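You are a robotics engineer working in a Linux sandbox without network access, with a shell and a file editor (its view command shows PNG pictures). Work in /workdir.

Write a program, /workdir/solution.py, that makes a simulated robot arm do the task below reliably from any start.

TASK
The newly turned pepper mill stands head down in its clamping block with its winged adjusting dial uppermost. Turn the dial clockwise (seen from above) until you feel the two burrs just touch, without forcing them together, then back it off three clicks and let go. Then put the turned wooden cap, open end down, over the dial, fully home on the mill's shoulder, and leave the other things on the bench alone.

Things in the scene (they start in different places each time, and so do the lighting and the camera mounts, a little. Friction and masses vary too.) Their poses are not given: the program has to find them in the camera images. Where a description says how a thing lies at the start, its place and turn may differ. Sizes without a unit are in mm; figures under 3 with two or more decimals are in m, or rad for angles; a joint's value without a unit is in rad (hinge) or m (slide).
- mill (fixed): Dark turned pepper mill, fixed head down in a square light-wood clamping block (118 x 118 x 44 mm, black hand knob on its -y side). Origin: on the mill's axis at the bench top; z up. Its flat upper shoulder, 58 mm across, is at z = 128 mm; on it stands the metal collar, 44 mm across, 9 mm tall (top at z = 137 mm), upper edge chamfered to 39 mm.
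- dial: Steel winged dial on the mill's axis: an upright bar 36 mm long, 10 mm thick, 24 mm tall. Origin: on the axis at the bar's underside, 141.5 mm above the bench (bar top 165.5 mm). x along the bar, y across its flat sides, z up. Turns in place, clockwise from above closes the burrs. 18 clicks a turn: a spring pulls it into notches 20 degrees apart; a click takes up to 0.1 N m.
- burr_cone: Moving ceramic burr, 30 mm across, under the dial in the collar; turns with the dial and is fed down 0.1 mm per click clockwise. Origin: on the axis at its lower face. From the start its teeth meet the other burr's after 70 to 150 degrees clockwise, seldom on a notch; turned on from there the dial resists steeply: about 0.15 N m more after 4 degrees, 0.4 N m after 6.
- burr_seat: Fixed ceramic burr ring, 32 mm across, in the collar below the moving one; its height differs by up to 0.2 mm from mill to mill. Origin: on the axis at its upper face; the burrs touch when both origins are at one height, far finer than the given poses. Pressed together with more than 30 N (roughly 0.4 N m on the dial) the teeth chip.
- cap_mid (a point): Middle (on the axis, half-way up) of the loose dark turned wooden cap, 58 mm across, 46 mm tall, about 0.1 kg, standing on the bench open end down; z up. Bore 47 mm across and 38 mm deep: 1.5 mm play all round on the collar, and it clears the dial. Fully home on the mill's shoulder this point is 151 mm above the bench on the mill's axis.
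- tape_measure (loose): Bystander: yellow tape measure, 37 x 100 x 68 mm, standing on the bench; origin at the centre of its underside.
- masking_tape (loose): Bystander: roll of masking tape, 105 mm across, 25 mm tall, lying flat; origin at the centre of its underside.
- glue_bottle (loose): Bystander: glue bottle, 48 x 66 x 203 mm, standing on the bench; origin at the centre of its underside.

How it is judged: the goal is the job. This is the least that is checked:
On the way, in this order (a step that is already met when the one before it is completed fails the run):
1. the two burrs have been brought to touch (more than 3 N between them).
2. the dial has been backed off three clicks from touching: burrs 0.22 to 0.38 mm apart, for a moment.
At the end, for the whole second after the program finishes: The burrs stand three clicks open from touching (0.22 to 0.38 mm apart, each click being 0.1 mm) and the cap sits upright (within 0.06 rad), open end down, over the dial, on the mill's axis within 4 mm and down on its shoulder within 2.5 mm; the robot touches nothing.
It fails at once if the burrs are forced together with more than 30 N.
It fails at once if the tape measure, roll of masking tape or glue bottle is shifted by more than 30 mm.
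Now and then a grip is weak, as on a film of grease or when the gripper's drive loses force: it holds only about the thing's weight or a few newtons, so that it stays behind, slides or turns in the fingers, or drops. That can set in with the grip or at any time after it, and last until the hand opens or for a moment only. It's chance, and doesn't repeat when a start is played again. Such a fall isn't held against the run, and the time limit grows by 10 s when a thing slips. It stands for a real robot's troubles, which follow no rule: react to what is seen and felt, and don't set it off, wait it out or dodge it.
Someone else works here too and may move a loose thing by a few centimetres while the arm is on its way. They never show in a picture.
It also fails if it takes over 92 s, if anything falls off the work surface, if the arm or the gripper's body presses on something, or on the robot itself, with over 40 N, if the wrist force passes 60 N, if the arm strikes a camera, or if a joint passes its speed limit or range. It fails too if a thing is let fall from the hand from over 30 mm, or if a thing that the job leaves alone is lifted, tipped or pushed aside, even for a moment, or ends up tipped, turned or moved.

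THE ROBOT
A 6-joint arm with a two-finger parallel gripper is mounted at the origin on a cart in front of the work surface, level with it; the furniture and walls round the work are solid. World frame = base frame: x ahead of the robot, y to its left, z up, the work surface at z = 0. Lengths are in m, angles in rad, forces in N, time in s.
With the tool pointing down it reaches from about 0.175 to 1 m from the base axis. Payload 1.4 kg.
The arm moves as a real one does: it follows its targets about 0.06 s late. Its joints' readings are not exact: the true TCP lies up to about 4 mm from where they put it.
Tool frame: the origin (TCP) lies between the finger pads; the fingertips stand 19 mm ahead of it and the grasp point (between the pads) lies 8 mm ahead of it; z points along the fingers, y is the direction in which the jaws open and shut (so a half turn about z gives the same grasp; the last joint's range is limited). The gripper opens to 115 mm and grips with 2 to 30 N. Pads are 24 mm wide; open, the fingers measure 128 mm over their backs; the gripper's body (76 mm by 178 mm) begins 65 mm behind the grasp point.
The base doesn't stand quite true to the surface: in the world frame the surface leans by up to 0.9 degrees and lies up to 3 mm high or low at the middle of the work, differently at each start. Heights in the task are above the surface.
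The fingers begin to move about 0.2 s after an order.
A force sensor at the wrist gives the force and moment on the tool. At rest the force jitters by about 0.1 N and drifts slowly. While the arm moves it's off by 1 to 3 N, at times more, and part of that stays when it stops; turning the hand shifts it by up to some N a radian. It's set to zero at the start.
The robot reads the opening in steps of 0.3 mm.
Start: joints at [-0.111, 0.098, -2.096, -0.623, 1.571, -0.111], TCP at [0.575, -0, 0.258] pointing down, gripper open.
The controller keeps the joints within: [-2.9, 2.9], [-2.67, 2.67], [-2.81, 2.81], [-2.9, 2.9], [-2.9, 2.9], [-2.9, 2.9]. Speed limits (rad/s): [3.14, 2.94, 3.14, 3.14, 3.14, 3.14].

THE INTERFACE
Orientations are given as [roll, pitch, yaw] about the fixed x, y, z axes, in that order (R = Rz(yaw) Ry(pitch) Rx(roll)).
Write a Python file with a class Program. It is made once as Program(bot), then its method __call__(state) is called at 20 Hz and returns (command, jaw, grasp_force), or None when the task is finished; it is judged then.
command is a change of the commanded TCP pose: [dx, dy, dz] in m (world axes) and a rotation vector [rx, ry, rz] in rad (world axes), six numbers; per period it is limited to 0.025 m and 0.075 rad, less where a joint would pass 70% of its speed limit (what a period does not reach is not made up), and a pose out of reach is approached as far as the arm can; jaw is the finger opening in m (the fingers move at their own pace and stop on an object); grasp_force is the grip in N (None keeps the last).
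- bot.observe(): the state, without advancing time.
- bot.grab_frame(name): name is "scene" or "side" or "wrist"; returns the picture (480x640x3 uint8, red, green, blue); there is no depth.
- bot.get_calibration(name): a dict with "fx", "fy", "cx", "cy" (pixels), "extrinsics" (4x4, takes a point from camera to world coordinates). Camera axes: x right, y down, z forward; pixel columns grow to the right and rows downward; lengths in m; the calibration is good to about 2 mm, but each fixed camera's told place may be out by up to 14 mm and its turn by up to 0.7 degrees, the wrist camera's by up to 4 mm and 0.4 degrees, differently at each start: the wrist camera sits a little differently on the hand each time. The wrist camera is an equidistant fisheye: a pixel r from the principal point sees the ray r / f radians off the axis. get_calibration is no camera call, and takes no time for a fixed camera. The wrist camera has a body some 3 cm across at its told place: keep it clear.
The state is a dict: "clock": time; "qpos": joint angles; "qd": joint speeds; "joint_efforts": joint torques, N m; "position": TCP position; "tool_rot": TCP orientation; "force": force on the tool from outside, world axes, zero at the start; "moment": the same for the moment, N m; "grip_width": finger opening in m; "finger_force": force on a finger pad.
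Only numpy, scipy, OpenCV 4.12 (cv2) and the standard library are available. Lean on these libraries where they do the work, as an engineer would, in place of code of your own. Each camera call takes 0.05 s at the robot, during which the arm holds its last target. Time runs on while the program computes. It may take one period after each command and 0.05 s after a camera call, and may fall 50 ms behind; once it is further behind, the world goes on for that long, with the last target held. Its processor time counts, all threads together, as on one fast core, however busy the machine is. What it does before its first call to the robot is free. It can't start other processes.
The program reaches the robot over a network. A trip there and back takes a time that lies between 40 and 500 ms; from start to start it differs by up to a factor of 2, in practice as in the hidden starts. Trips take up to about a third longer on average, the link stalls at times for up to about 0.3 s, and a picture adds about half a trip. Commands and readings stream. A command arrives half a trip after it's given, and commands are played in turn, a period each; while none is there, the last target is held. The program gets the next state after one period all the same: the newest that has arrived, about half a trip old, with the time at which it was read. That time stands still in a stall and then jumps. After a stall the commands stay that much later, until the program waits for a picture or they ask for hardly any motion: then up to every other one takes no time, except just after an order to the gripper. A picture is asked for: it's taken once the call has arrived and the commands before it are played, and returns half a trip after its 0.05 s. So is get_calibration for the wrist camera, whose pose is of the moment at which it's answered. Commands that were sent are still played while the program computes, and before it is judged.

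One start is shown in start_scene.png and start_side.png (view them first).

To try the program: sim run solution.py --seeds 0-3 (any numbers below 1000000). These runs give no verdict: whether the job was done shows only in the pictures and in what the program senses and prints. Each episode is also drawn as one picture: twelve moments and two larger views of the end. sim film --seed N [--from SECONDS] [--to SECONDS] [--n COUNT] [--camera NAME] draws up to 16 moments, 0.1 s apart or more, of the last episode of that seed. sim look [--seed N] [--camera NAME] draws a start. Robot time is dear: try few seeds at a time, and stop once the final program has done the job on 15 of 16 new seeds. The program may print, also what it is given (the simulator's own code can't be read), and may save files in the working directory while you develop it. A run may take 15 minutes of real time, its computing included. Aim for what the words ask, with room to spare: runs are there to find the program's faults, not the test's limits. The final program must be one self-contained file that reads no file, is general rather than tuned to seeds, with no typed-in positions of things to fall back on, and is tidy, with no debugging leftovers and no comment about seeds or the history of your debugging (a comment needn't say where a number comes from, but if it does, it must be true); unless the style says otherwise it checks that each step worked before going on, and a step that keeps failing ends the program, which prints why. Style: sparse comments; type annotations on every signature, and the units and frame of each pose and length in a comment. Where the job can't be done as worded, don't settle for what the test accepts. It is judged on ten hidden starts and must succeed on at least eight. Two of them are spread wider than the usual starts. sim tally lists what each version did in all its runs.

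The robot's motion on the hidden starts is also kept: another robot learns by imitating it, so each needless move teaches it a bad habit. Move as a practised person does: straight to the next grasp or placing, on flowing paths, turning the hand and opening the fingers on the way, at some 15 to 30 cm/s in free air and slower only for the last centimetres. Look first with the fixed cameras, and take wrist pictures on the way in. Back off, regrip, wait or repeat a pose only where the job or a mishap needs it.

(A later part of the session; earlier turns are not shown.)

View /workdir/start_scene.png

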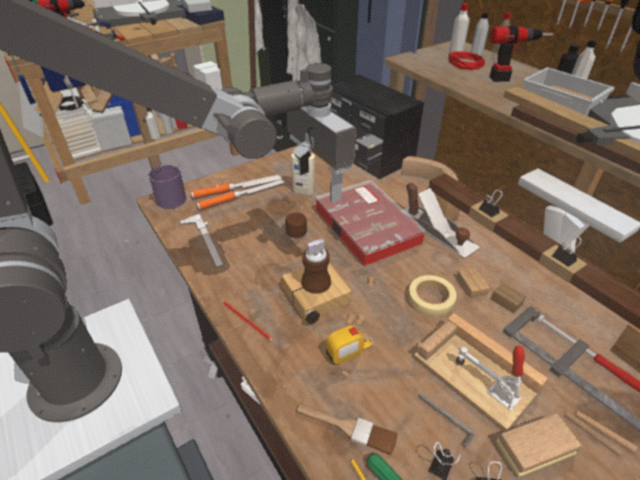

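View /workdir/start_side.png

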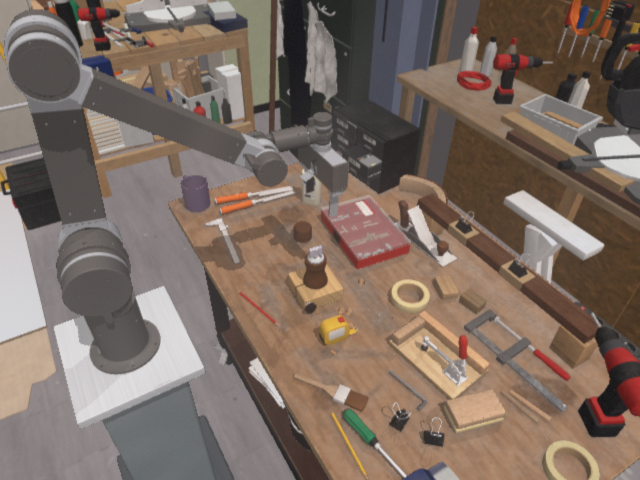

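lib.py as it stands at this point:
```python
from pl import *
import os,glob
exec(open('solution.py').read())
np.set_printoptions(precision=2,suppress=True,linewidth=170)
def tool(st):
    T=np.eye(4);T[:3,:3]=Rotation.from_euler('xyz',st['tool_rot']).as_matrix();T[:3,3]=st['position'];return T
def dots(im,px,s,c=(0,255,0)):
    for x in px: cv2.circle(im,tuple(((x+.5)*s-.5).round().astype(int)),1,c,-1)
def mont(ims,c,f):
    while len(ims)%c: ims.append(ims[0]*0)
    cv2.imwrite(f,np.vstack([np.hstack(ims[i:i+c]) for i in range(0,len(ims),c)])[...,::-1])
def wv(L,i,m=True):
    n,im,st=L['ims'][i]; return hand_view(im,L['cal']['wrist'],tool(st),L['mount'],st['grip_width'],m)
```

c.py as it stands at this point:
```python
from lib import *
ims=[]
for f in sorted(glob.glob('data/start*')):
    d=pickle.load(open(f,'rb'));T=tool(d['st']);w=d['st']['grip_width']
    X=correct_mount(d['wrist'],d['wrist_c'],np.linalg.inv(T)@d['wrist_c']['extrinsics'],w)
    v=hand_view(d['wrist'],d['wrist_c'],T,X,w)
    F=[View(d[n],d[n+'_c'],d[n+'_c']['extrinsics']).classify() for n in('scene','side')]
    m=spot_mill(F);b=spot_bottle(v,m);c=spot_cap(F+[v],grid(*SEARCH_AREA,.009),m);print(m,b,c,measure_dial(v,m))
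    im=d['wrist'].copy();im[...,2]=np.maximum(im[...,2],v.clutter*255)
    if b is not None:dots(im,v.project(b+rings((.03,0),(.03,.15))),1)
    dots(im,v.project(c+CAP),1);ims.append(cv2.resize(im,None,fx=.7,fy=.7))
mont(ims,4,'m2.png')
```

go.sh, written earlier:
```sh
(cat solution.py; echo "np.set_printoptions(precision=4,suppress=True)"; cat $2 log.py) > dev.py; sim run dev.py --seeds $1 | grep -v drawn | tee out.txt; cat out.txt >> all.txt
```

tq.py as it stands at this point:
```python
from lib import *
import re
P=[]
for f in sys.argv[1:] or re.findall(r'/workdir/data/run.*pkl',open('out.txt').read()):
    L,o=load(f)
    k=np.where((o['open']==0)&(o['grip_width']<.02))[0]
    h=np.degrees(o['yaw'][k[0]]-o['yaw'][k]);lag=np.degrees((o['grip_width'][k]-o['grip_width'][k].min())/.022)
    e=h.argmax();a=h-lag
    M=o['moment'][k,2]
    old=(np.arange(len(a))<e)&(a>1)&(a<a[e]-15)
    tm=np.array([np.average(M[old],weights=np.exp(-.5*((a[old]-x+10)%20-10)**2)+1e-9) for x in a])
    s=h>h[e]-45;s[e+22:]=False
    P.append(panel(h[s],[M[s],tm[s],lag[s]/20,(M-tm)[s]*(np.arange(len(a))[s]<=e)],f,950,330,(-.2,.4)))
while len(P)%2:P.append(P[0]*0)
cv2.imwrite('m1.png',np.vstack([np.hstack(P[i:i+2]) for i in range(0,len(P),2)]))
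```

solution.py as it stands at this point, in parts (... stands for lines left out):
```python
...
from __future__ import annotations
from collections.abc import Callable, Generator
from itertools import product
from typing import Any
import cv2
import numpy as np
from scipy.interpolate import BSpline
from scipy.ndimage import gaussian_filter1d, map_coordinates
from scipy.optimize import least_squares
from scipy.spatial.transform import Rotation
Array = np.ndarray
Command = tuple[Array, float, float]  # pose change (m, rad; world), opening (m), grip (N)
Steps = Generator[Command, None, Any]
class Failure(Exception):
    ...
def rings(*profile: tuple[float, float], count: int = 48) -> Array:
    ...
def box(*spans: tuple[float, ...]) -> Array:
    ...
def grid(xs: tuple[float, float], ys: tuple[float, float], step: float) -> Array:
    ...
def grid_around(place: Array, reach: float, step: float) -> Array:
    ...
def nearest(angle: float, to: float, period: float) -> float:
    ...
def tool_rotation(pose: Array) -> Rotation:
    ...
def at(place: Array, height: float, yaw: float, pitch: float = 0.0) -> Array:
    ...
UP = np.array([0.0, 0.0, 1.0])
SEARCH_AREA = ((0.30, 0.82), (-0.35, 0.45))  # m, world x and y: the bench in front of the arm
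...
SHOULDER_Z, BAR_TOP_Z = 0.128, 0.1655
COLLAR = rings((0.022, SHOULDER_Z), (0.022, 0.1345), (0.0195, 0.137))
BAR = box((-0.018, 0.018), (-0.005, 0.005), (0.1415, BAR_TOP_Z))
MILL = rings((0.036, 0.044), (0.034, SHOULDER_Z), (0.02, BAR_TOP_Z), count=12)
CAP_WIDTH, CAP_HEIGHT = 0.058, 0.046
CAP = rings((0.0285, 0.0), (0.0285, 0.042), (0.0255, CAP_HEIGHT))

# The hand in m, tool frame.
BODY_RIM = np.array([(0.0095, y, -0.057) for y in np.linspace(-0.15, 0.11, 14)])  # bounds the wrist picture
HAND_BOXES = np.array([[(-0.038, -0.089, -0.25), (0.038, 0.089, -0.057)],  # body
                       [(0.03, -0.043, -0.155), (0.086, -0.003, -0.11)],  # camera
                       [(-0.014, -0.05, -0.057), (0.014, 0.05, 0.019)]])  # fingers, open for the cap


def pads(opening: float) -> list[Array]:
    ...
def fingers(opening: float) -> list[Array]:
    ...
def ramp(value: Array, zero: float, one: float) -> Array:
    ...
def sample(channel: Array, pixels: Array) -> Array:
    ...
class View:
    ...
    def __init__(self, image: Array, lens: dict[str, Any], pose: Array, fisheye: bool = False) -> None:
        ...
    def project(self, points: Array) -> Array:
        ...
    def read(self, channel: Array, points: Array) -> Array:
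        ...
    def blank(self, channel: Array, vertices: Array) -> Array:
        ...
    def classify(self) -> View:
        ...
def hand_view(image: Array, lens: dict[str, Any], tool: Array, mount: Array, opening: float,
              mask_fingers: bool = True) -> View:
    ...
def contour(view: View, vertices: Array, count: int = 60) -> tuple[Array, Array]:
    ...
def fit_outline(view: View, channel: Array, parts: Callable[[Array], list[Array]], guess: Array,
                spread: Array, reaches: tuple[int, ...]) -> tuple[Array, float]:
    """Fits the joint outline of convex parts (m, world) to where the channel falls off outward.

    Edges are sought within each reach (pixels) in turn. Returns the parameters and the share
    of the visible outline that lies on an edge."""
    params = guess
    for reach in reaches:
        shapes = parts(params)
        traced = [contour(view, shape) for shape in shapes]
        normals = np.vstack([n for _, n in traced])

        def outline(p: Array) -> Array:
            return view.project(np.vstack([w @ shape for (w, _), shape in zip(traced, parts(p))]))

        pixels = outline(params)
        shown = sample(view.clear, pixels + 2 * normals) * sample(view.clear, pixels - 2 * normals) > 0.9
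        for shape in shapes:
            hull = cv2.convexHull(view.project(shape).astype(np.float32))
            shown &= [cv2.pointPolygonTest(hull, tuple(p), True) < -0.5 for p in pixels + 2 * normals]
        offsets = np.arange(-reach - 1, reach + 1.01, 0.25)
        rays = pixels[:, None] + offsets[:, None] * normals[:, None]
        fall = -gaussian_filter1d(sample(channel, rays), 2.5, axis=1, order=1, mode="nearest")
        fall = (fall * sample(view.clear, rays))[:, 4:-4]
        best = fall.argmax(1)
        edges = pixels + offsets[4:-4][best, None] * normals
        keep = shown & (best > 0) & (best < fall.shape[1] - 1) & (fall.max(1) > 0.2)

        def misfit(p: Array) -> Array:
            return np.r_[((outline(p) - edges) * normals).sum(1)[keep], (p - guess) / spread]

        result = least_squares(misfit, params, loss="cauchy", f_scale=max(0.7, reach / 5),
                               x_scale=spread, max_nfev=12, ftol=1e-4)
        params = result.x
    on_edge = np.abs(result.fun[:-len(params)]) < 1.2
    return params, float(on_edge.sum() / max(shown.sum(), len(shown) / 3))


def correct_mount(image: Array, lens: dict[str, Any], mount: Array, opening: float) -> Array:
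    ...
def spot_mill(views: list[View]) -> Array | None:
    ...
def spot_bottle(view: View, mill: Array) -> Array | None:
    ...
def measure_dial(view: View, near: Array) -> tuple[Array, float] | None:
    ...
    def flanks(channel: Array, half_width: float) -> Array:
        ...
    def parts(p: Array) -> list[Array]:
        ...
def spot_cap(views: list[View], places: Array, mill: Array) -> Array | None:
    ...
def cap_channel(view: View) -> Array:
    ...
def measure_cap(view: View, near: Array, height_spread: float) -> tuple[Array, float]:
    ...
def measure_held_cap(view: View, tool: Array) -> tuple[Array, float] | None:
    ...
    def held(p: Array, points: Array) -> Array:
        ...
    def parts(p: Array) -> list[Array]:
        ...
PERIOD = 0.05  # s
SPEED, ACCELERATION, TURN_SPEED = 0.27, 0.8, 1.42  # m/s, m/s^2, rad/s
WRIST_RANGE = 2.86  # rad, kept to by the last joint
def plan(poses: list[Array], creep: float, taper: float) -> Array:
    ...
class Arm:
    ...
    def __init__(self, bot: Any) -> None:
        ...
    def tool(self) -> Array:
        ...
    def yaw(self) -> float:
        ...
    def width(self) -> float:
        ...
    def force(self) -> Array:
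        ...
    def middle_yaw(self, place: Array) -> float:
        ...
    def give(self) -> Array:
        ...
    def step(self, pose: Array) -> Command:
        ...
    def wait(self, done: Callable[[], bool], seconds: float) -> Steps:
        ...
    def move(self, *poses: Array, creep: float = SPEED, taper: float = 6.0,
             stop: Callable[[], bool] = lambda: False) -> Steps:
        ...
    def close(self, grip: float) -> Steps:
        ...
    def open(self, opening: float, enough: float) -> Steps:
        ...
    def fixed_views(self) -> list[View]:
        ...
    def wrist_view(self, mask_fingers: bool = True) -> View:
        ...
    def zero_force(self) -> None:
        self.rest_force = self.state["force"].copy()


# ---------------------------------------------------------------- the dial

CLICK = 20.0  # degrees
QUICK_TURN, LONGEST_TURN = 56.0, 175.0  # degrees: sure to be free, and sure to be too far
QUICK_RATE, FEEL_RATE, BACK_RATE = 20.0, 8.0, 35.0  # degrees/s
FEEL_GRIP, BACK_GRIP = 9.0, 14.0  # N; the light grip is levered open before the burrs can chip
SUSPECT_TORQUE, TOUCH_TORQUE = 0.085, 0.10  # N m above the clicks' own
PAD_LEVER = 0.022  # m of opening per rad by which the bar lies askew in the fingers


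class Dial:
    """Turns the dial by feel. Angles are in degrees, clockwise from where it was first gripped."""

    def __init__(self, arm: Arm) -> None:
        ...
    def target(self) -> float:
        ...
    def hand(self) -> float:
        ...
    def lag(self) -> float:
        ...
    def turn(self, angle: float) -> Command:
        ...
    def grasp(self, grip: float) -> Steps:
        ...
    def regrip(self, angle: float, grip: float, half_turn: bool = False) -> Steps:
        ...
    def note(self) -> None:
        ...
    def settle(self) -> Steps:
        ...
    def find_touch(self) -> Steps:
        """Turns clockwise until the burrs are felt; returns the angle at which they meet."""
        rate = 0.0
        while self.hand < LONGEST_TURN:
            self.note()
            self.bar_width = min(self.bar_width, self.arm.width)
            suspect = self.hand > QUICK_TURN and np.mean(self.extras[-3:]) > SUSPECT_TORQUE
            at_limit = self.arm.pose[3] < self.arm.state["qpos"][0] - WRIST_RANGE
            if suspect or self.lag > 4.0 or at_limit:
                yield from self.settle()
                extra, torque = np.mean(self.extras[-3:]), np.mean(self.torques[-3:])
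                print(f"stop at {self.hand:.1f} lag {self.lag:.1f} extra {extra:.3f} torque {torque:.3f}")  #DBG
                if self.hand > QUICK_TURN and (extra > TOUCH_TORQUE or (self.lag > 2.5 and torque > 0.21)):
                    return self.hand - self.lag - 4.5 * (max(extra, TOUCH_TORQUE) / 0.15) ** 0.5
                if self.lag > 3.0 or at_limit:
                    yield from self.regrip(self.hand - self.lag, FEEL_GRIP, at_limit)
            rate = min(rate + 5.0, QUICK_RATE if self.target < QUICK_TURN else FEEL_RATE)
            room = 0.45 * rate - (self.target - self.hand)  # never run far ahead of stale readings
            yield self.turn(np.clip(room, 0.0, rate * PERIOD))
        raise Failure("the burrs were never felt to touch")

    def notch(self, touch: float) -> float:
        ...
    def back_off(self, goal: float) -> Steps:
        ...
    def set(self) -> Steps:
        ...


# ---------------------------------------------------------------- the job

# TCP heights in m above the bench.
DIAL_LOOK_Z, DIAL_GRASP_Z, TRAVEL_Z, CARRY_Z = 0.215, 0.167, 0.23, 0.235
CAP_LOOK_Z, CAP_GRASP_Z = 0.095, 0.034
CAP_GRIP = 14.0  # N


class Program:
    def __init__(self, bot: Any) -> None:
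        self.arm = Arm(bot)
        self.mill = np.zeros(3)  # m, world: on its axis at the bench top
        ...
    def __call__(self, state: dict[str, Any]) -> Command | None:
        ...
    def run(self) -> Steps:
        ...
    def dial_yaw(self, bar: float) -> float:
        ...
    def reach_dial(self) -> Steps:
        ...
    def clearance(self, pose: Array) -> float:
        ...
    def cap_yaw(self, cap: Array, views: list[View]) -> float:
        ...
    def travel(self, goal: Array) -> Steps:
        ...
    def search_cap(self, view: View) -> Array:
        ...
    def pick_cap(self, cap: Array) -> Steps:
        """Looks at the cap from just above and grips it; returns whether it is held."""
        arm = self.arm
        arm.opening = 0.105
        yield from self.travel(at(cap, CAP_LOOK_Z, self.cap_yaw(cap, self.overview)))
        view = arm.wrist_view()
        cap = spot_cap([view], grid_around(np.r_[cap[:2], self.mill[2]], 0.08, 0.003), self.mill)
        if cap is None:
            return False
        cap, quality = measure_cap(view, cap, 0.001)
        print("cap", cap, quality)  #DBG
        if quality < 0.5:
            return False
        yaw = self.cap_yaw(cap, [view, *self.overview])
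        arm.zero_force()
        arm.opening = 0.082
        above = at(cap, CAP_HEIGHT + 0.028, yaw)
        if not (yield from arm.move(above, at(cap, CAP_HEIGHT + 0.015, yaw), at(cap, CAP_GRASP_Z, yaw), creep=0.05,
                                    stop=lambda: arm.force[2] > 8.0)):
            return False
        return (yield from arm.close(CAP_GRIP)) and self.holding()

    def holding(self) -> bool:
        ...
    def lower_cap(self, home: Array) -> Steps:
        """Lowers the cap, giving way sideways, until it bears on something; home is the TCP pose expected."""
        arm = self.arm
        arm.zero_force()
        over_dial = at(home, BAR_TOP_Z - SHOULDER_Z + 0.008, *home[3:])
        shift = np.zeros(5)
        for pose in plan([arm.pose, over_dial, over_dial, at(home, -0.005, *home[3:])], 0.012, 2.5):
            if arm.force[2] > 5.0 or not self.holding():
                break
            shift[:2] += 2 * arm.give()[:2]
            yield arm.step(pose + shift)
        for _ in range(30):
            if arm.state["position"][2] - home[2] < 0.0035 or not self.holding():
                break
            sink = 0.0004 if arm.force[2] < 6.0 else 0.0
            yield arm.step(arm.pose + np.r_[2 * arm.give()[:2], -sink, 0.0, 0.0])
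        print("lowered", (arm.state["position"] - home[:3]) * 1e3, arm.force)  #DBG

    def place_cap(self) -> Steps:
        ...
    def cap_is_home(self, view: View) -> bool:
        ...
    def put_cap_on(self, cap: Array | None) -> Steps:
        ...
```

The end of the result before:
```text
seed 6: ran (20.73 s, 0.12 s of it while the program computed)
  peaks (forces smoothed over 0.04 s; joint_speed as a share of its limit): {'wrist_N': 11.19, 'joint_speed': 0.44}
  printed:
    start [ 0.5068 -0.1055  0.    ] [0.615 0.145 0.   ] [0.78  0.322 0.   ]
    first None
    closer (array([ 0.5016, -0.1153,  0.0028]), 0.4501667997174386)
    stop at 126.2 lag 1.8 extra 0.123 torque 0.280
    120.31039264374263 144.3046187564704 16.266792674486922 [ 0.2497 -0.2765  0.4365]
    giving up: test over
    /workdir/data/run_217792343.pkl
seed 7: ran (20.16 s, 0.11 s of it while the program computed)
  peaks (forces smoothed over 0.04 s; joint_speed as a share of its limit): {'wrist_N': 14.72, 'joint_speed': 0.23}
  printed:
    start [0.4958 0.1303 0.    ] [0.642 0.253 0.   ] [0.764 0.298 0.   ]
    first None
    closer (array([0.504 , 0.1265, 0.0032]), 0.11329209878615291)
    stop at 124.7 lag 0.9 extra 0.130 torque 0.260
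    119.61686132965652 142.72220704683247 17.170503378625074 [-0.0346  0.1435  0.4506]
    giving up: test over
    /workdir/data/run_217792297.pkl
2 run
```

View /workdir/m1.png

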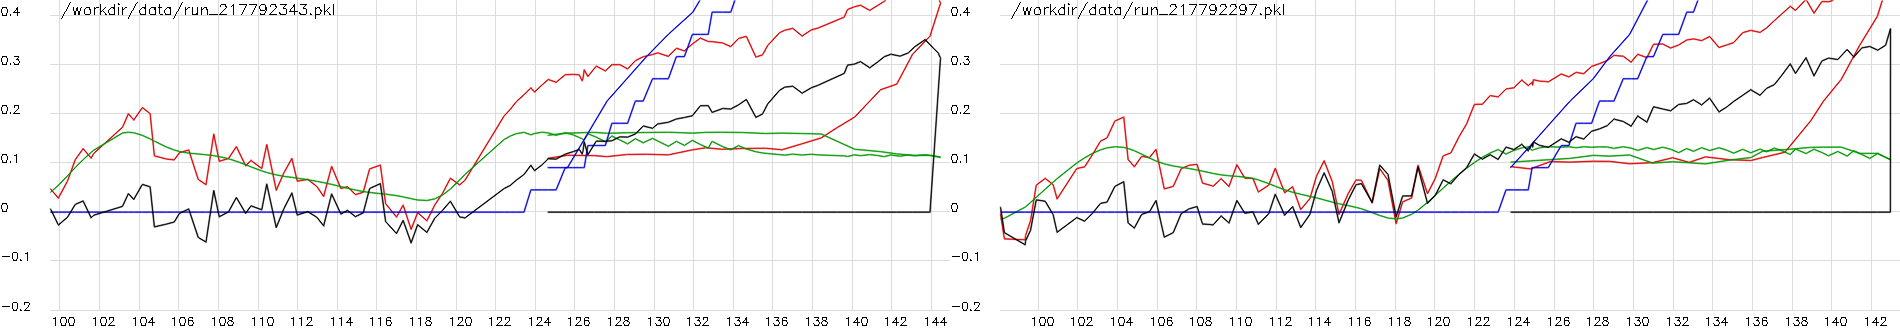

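```bash
cd /workdir; cat > cv.py <<'E'
from lib import *
import re
ims=[]
for f in sys.argv[1:] or re.findall(r'/workdir/data/run.*pkl',open('out.txt').read()):
    L,o=load(f);n=len(L['ims'])
    mill=measure_dial(wv(L,3),L['ims'][3][2]['position']*[1,1,0])[0]
    for i in range(4,n):
        st=L['ims'][i][2]
        if L['ims'][i][0]!='wrist':continue
        T=tool(st);held=abs(st['grip_width']-.058)<.005;v=wv(L,i,not held);S=None
        if held:
            r=measure_held_cap(v,T)
            if r: S=(Rotation.from_euler('xy',[np.pi,-r[1]]).apply(CAP)+r[0])@T[:3,:3].T+T[:3,3]
        elif st['position'][2]<.15:
            c=spot_cap([v],grid_around(np.r_[st['position'][:2],mill[2]],.08,.003),mill)
            if c is not None: c,q=measure_cap(v,c,.001);print(c*1e3,q);S=CAP+c
        else: c,q=measure_cap(v,mill+UP*.128,.002);S=CAP+c
        a=cv2.resize((255*(L['ims'][i][1]/255)**.6).astype(np.uint8),None,fx=1.3,fy=1.3);b=cv2.resize(np.dstack([np.clip(cap_channel(v)*4+24,0,255)*v.clear]*3).astype(np.uint8),None,fx=1.3,fy=1.3)
        for im in(a,b):
            if S is not None: dots(im,v.project(contour(v,S)[0]@S),1.3)
            ims.append(im[200:530,310:640])
mont(ims,6,'m1.png')
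E
python cv.py data/run_2177141*.pkl
```

View /workdir/m1.png

```text
[644.96 248.82   3.59] 0.75
held [6.62 5.37 3.23] 0.7166666666666667 (0, 0.011000000000000003, 0)
[613.48 145.4    2.31] 0.8333333333333334
held [0.02 9.43 2.66] 0.7358490566037735 (0, 0.011000000000000003, 0)
[483.98 219.76   1.4 ] 0.7666666666666667
held [-0.04 10.52  2.47] 0.8163265306122449 (0, 0.011000000000000003, 0)
[517.28 113.01  -2.32] 0.7666666666666667
held [-0.17  8.74  3.4 ] 0.6666666666666666 (0, 0.011000000000000003, 0)
```

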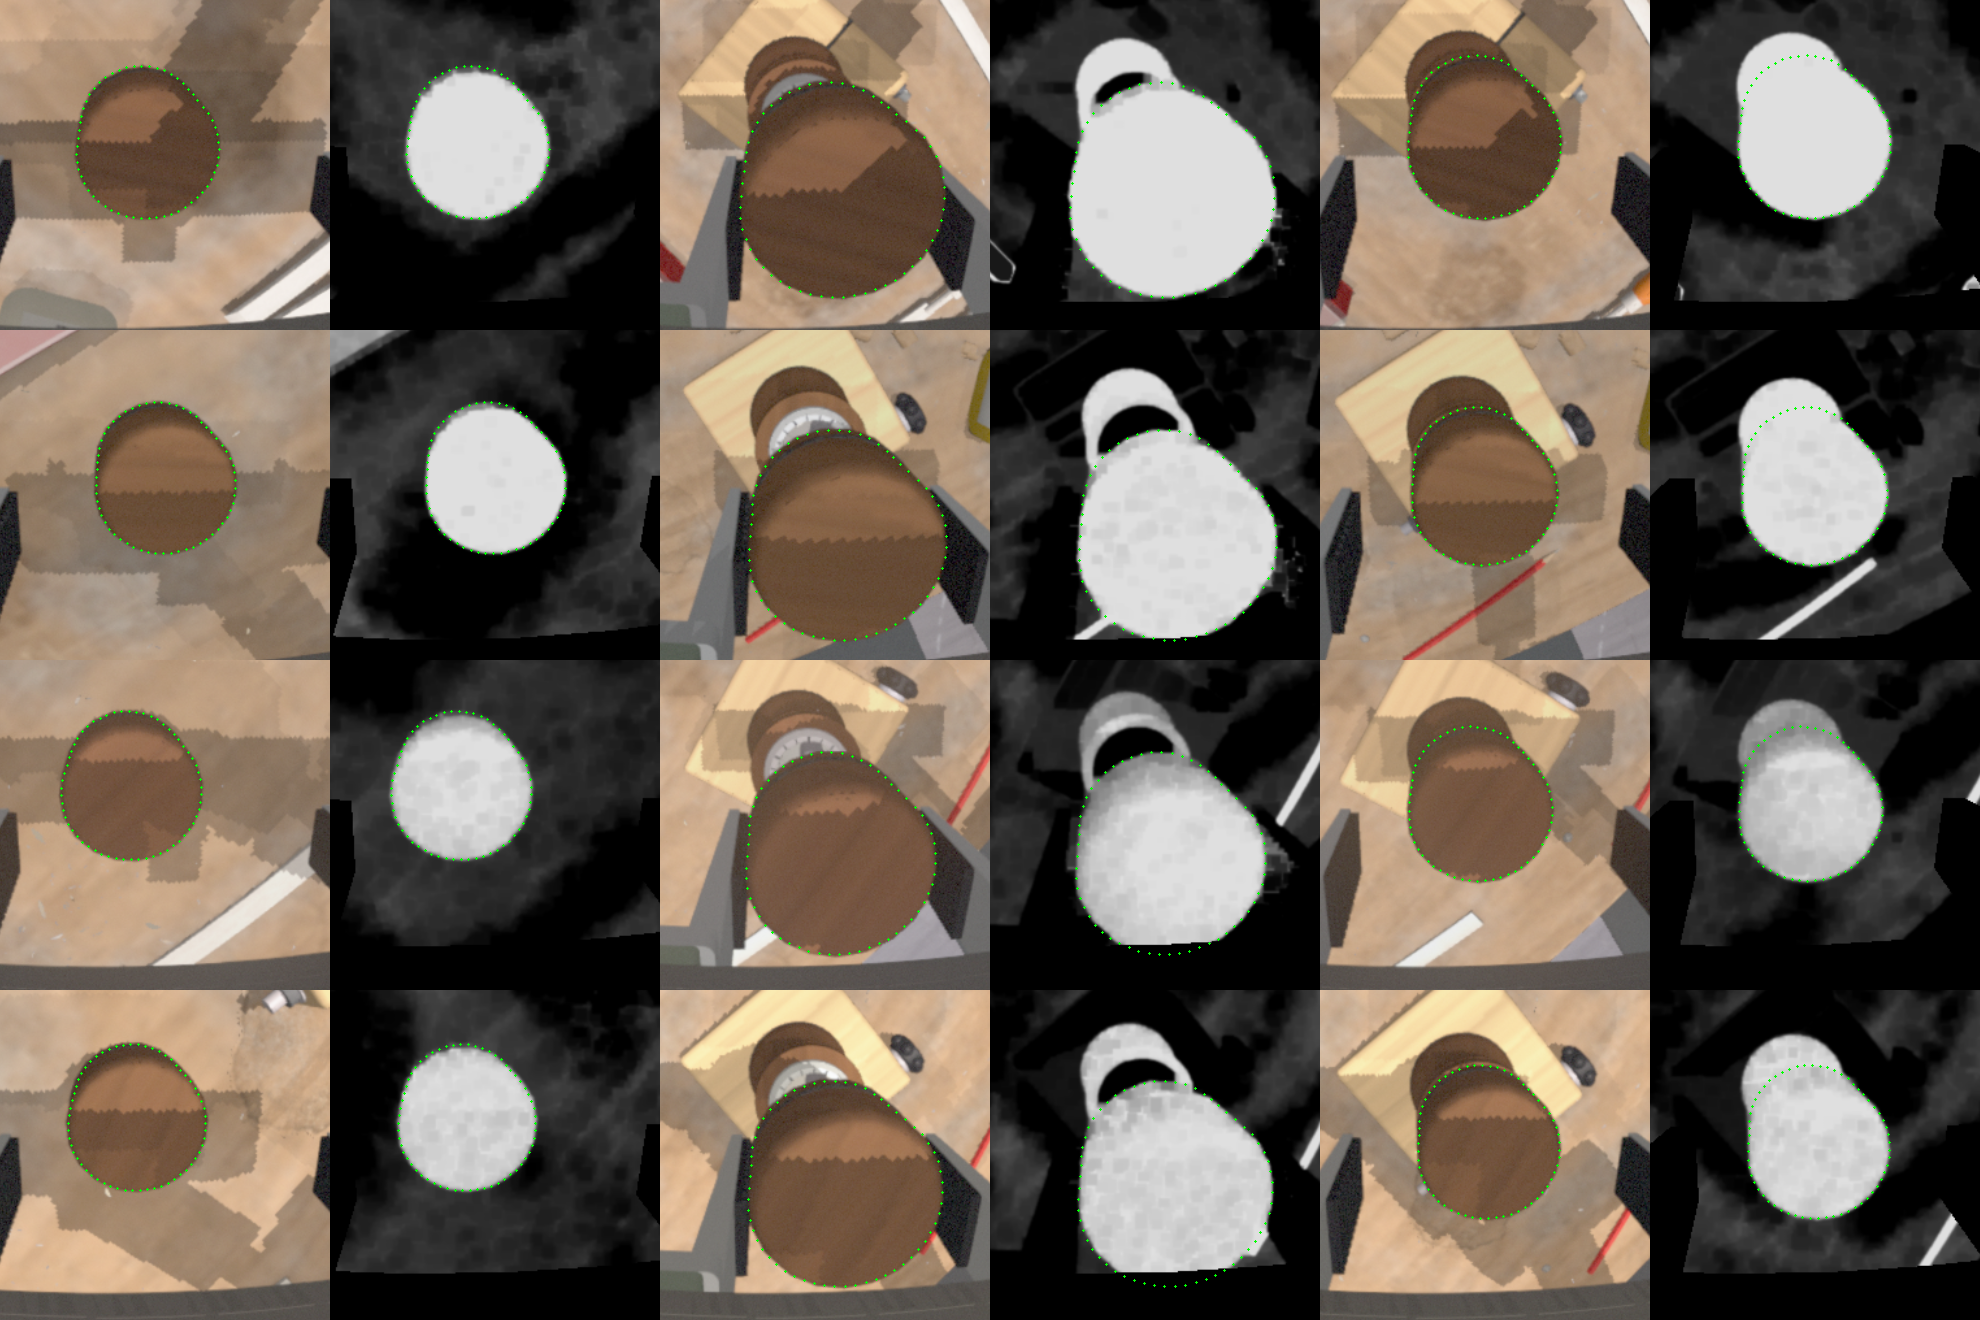

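```bash
cd /workdir; cat > c.py <<'E'
from lib import *
rec=[]
for f in sorted(glob.glob('data/start*')):
    d=pickle.load(open(f,'rb'));T=tool(d['st']);w=d['st']['grip_width']
    X=correct_mount(d['wrist'],d['wrist_c'],np.linalg.inv(T)@d['wrist_c']['extrinsics'],w)
    v=View(d['wrist'],d['wrist_c'],X,True);cols=np.array([260,280,420,440,460])
    r=np.diff(v.rgb[380:440,cols,0],axis=0).argmin(0)+380.5
    rec.append((v,cols,r))
def f(p):
    o=[]
    for v,c,r in rec:
        px=v.project(np.array([(p[0],y,p[1]) for y in np.linspace(-.09,.09,40)]));o.append(np.interp(c,px[:,0],px[:,1])-r)
    return np.concatenate(o)
s=least_squares(f,[.03,-.09],loss='soft_l1');print(s.x*1e3,np.abs(s.fun).max(),s.fun.std())
print(rec[0][0].project(np.array([(s.x[0],y,s.x[1]) for y in np.linspace(-.09,.09,7)])))
E
python c.py
```

```text
[ 20.71 -77.44] 1.9169062919328894 0.9374146284642636
[[ 20.18 373.56]
 [121.83 395.34]
 [266.38 410.06]
 [426.84 406.19]
 [556.47 387.15]
 [643.53 365.25]
 [700.1  346.36]]
```

```bash
cd /workdir; python - <<'E'
s=open('solution.py').read()
def rep(a,b):
    global s
    assert s.count(a)==1,a
    s=s.replace(a,b)
rep("(0.0095, y, -0.057) for y in np.linspace(-0.15, 0.11, 14)","(0.022, y, -0.0774) for y in np.linspace(-0.11, 0.08, 14)")
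rep('''            return np.r_[((outline(p) - edges) * normals).sum(1)[keep], (p - guess) / spread]

        result = least_squares(misfit, params, loss="cauchy", f_scale=max(0.7, reach / 5),
                               x_scale=spread, max_nfev=12, ftol=1e-4)
''','''            """The prior is spread over many small terms, which the robust loss leaves in force."""
            return np.r_[((outline(p) - edges) * normals).sum(1)[keep], np.tile((p - guess) / spread / 10, 100)]

        result = least_squares(misfit, params, loss="cauchy", f_scale=max(0.7, reach / 5),
                               x_scale=spread, max_nfev=12, ftol=1e-4)
''')
rep("result.fun[:-len(params)]","result.fun[:keep.sum()]")
rep("measure_cap(view, cap, 0.001)","measure_cap(view, cap, 0.0006)")
rep('''                    return self.hand - self.lag - 4.5 * (max(extra, TOUCH_TORQUE) / 0.15) ** 0.5
''','''                    pressed = 4.0 * (max(extra, TOUCH_TORQUE) / 0.12) ** 0.4
                    return self.hand - self.lag - WIND_UP * (torque - np.median(self.torques)) - pressed
''')
rep("PAD_LEVER = 0.022","WIND_UP = 8.0  # degrees per N m by which the pads give\nPAD_LEVER = 0.022")
rep("20.0, 8.0, 35.0","20.0, 8.0, 30.0");rep("9.0, 14.0  #","9.0, 12.0  #");rep("CAP_GRIP = 14.0","CAP_GRIP = 12.0")
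rep("at(home, -0.005, *home[3:])], 0.012, 2.5)","at(home, -0.007, *home[3:])], 0.01, 2.2)")
rep("arm.force[2] > 5.0 or","arm.force[2] > 4.0 or")
open('solution.py','w').write(s)
E
bash go.sh 20-27; python tq.py
```

View /workdir/m1.png

```text
seed 20: ran (28.22 s, 0.12 s of it while the program computed)
  peaks (forces smoothed over 0.04 s; joint_speed as a share of its limit): {'wrist_N': 22.19, 'joint_speed': 0.24}; upsets: ['cap was moved 26 mm at 18.6 s']
  printed:
    start [ 0.5654 -0.1047  0.    ] [0.534 0.244 0.   ] [0.764 0.266 0.   ]
    first (array([ 0.5693, -0.09  ,  0.0033]), 0.05542008566544384)
    closer (array([ 0.5689, -0.0911,  0.0025]), 0.02850724664265018)
    stop at 120.1 lag 0.9 extra 0.195 torque 0.236
    burrs touch at 113.1 degrees; backing off 53.1 to the notch at 60.0
    yaw -58.366655081837656 -58.366655081837656 0.0 0.013546812
    cap [0.5136 0.2706 0.0013] 0.5166666666666667
    yaw -58.366655081837656 -58.366655081837656 0.0 0.019419648
    held [-0.6131 14.2215  2.3733] 0.8166666666666667 (0, 0.011000000000000003, 0)
    lowered [0.417  0.1614 1.3208] [-10.9628   5.2182  12.2187]
    home? [-1.7186  1.6791 -1.544 ] 0.7 0.0
    done: dial set and cap home
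    /workdir/data/run_217889011.pkl
seed 21: ran (27.81 s, 0.13 s of it while the program computed)
  peaks (forces smoothed over 0.04 s; joint_speed as a share of its limit): {'wrist_N': 23.09, 'joint_speed': 0.44}
  printed:
    start [0.536  0.0132 0.    ] [0.552 0.253 0.   ] [0.764 0.274 0.   ]
    first (array([0.5456, 0.0166, 0.002 ]), -0.47822797907551123)
    closer (array([0.5455, 0.0176, 0.0019]), -0.3933316722904371)
    stop at 121.5 lag 0.9 extra 0.167 torque 0.232
    burrs touch at 114.7 degrees; backing off 54.0 to the notch at 60.8
    yaw 96.7137552289352 80.7137552289352 0.0 0.03900455
    cap [0.5574 0.2644 0.0004] 0.75
    yaw 80.7137552289352 80.7137552289352 0.0 0.03768996
    held [-1.0743  9.9154  2.7989] 0.7666666666666667 (0, 0.011000000000000003, 0)
    lowered [ 0.2199 -0.4771  1.3502] [-4.6659 -4.8205  5.7553]
    home? [ 0.3776 -0.335  -1.3578] 0.7333333333333333 0.0
    done: dial set and cap home
    /workdir/data/run_217888987.pkl
seed 22: ran (38.14 s, 0.24 s of it while the program computed)
  peaks (forces smoothed over 0.04 s; joint_speed as a share of its limit): {'wrist_N': 11.8, 'joint_speed': 0.51}
  printed:
    start [ 0.5093 -0.0315  0.    ] [0.588 0.289 0.   ] [0.716 0.282 0.   ]
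    first (array([ 0.5279, -0.0234, -0.0016]), 0.17115411021767182)
    closer (array([ 0.5275, -0.0234, -0.0008]), 0.17246406102864423)
    stop at 107.6 lag 3.6 extra 0.121 torque 0.293
    burrs touch at 98.3 degrees; backing off 57.6 to the notch at 40.8
    yaw -30.868537185372027 161.131462814628 0.0 0.010468812
    cap [ 0.5974  0.2877 -0.0015] 0.9
    yaw 161.131462814628 177.131462814628 0.004234593606960192 0.013093609
    held [ 2.1382 10.7721  1.4019] 0.8333333333333334 (0, 0.011000000000000003, 0)
    lowered [-10.7989  98.2502  -4.5359] [-0.2966 -0.1649  0.1564]
    home? [-3.6981  7.568  -0.1686] 0.1935483870967742 0.5833333
    the cap is not home; looking for it
    yaw 177.131462814628 97.131462814628 0.015060993431742012 0.0075523085
    cap [ 0.5124  0.0857 -0.0009] 0.23529411764705882
    home? [0. 0. 0.] 0.0 0.0
    the cap is not home; looking for it
    yaw 97.131462814628 97.131462814628 0.022006840836956094 0.020595886
    cap [ 0.5125  0.0837 -0.0008] 0.2972972972972973
    home? [0. 0. 0.] 0.0 0.0
    the cap is not home; looking for it
    yaw 97.131462814628 97.131462814628 0.022006840836956094 0.020595886
    cap [ 0.5175  0.0901 -0.0008] 0.20512820512820512
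    home? [0. 0. 0.] 0.0 0.0
    the cap is not home; looking for it
    yaw 97.131462814628 97.131462814628 0.022006840836956094 0.020595886
    cap [ 0.517   0.0703 -0.0009] 0.8666666666666667
    yaw 97.131462814628 97.131462814628 0.02167969256505626 0.02157812
    home? [0. 0. 0.] 0.0 0.0
    the cap is not home; looking for it
    giving up: the cap could not be put on
    /workdir/data/run_217889108.pkl
seed 23: ran (30.52 s, 0.18 s of it while the program computed)
  peaks (forces smoothed over 0.04 s; joint_speed as a share of its limit): {'wrist_N': 18.78, 'joint_speed': 0.2}; upsets: ['cap was moved 27 mm at 21.2 s']
  printed:
    start [ 0.5216 -0.061   0.    ] [0.633 0.298 0.   ] [0.38  0.442 0.   ]
    first (array([ 0.536 , -0.0556,  0.0037]), -0.10236984071730161)
    closer (array([ 0.5367, -0.0563,  0.0043]), -0.05882643479528817)
    stop at 139.2 lag 0.0 extra 0.108 torque 0.180
    burrs touch at 134.3 degrees; backing off 56.1 to the notch at 78.2
    yaw -81.62050643757155 -81.62050643757155 0.0 0.010675764
    cap [0.6603 0.3206 0.003 ] 0.9259259259259259
    yaw -81.62050643757155 -81.62050643757155 0.0 0.054923568
    held [ 0.5598 12.1662  2.0398] 0.85 (0, 0.011000000000000003, 0)
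    lowered [0.0467 0.354  2.5418] [-2.1567  2.0194  0.3824]
    home? [-2.6354  2.9185 -2.6741] 0.7 0.0
    done: dial set and cap home
    /workdir/data/run_217889313.pkl
seed 24: ran (24.97 s, 0.13 s of it while the program computed)
  peaks (forces smoothed over 0.04 s; joint_speed as a share of its limit): {'wrist_N': 23.51, 'joint_speed': 0.34}; upsets: ['cap was moved 35 mm at 15.7 s']
  printed:
    start [ 0.4402 -0.1038  0.    ] [0.507 0.253 0.   ] [0.756 0.298 0.   ]
    first None
    closer (array([ 0.4547, -0.0888,  0.0004]), 0.3444086972546589)
    stop at 98.2 lag 0.0 extra 0.139 torque 0.177
    burrs touch at 93.2 degrees; backing off 54.0 to the notch at 39.2
    yaw -19.516835219709137 -19.516835219709137 0.0 0.0033680194
    cap [0.485  0.247  0.0012] 0.9333333333333333
    yaw -19.516835219709137 -19.516835219709137 0.0 0.01313584
    held [-0.1696  8.6096  2.6285] 0.6730769230769231 (0, 0.011000000000000003, 0)
    lowered [ 0.3155 -0.0319  1.2258] [-7.8463  1.8852  8.1317]
    home? [-2.3264  0.625  -1.7534] 0.6666666666666666 0.0
    done: dial set and cap home
    /workdir/data/run_217920570.pkl
seed 25: ran (24.21 s, 0.11 s of it while the program computed)
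  peaks (forces smoothed over 0.04 s; joint_speed as a share of its limit): {'wrist_N': 23.28, 'joint_speed': 0.29}
  printed:
    start [ 0.4665 -0.1486  0.    ] [0.489 0.109 0.   ] [0.764 0.322 0.   ]
    first None
    closer (array([ 0.4735, -0.1445,  0.004 ]), -0.14371948020659928)
    stop at 100.9 lag 0.0 extra 0.117 torque 0.234
    burrs touch at 95.7 degrees; backing off 56.5 to the notch at 39.2
    yaw -47.484519649652114 -47.484519649652114 0.0 0.017775873
    cap [0.4886 0.1145 0.002 ] 0.7833333333333333
    yaw -47.484519649652114 -47.484519649652114 0.0 0.008574664
    held [-1.6212 11.8679  2.6154] 0.8 (0, 0.011000000000000003, 0)
    lowered [0.3939 0.2172 0.6848] [-7.6145  5.4169  8.6062]
    home? [-1.4777  2.085  -2.9369] 0.65 0.0
    done: dial set and cap home
    /workdir/data/run_217920866.pkl
seed 26: ran (27.92 s, 0.12 s of it while the program computed)
  peaks (forces smoothed over 0.04 s; joint_speed as a share of its limit): {'wrist_N': 16.2, 'joint_speed': 0.48}
  printed:
    start [ 0.44   -0.1018  0.    ] [0.444 0.154 0.   ] [0.74  0.258 0.   ]
    first (array([ 0.4546, -0.0932, -0.0016]), 0.6666402127881756)
    closer (array([ 0.4541, -0.0948, -0.0004]), 0.6589901398303686)
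    stop at 137.1 lag 0.0 extra 0.165 torque 0.183
    burrs touch at 131.8 degrees; backing off 53.3 to the notch at 78.5
    yaw -40.74265724698394 -40.74265724698394 0.0 0.00659615
    cap [ 0.4528  0.1593 -0.0023] 0.8166666666666667
    yaw -40.74265724698394 -40.74265724698394 0.0 0.0045128893
    held [-2.8373 12.6108  4.0475] 0.8166666666666667 (0, 0.011000000000000003, 0)
    lowered [0.281  0.4058 3.0864] [0.496  3.9871 1.0046]
    home? [-0.5761  2.3693 -1.8534] 0.6666666666666666 0.0
    done: dial set and cap home
    /workdir/data/run_217926820.pkl
seed 27: ran (27.3 s, 0.12 s of it while the program computed)
  peaks (forces smoothed over 0.04 s; joint_speed as a share of its limit): {'wrist_N': 24.21, 'joint_speed': 0.46}; upsets: ['cap was moved 32 mm at 17.3 s']
  printed:
    start [ 0.5401 -0.0718  0.    ] [0.48  0.316 0.   ] [0.732 0.314 0.   ]
    first (array([ 0.5472, -0.0673,  0.0015]), 0.3590690206644906)
    closer (array([ 0.547 , -0.0679,  0.0018]), 0.3837891373286623)
    stop at 117.2 lag 0.0 extra 0.178 torque 0.199
    burrs touch at 111.5 degrees; backing off 52.0 to the notch at 59.5
    yaw -37.51050220810088 -53.51050220810089 0.0 0.008807845
    cap [0.4486 0.3266 0.001 ] 0.85
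    yaw -53.51050220810089 -125.51050220810087 0.0 0.15627979
    held [-0.7676  7.516   3.3181] 0.7857142857142857 (0, 0.011000000000000003, 0)
    lowered [0.0213 0.9972 3.4317] [-1.9449  5.1697  1.1925]
    home? [-1.8271  2.5303 -1.3169] 0.7166666666666667 0.0
    done: dial set and cap home
    /workdir/data/run_217939347.pkl
8 run
```

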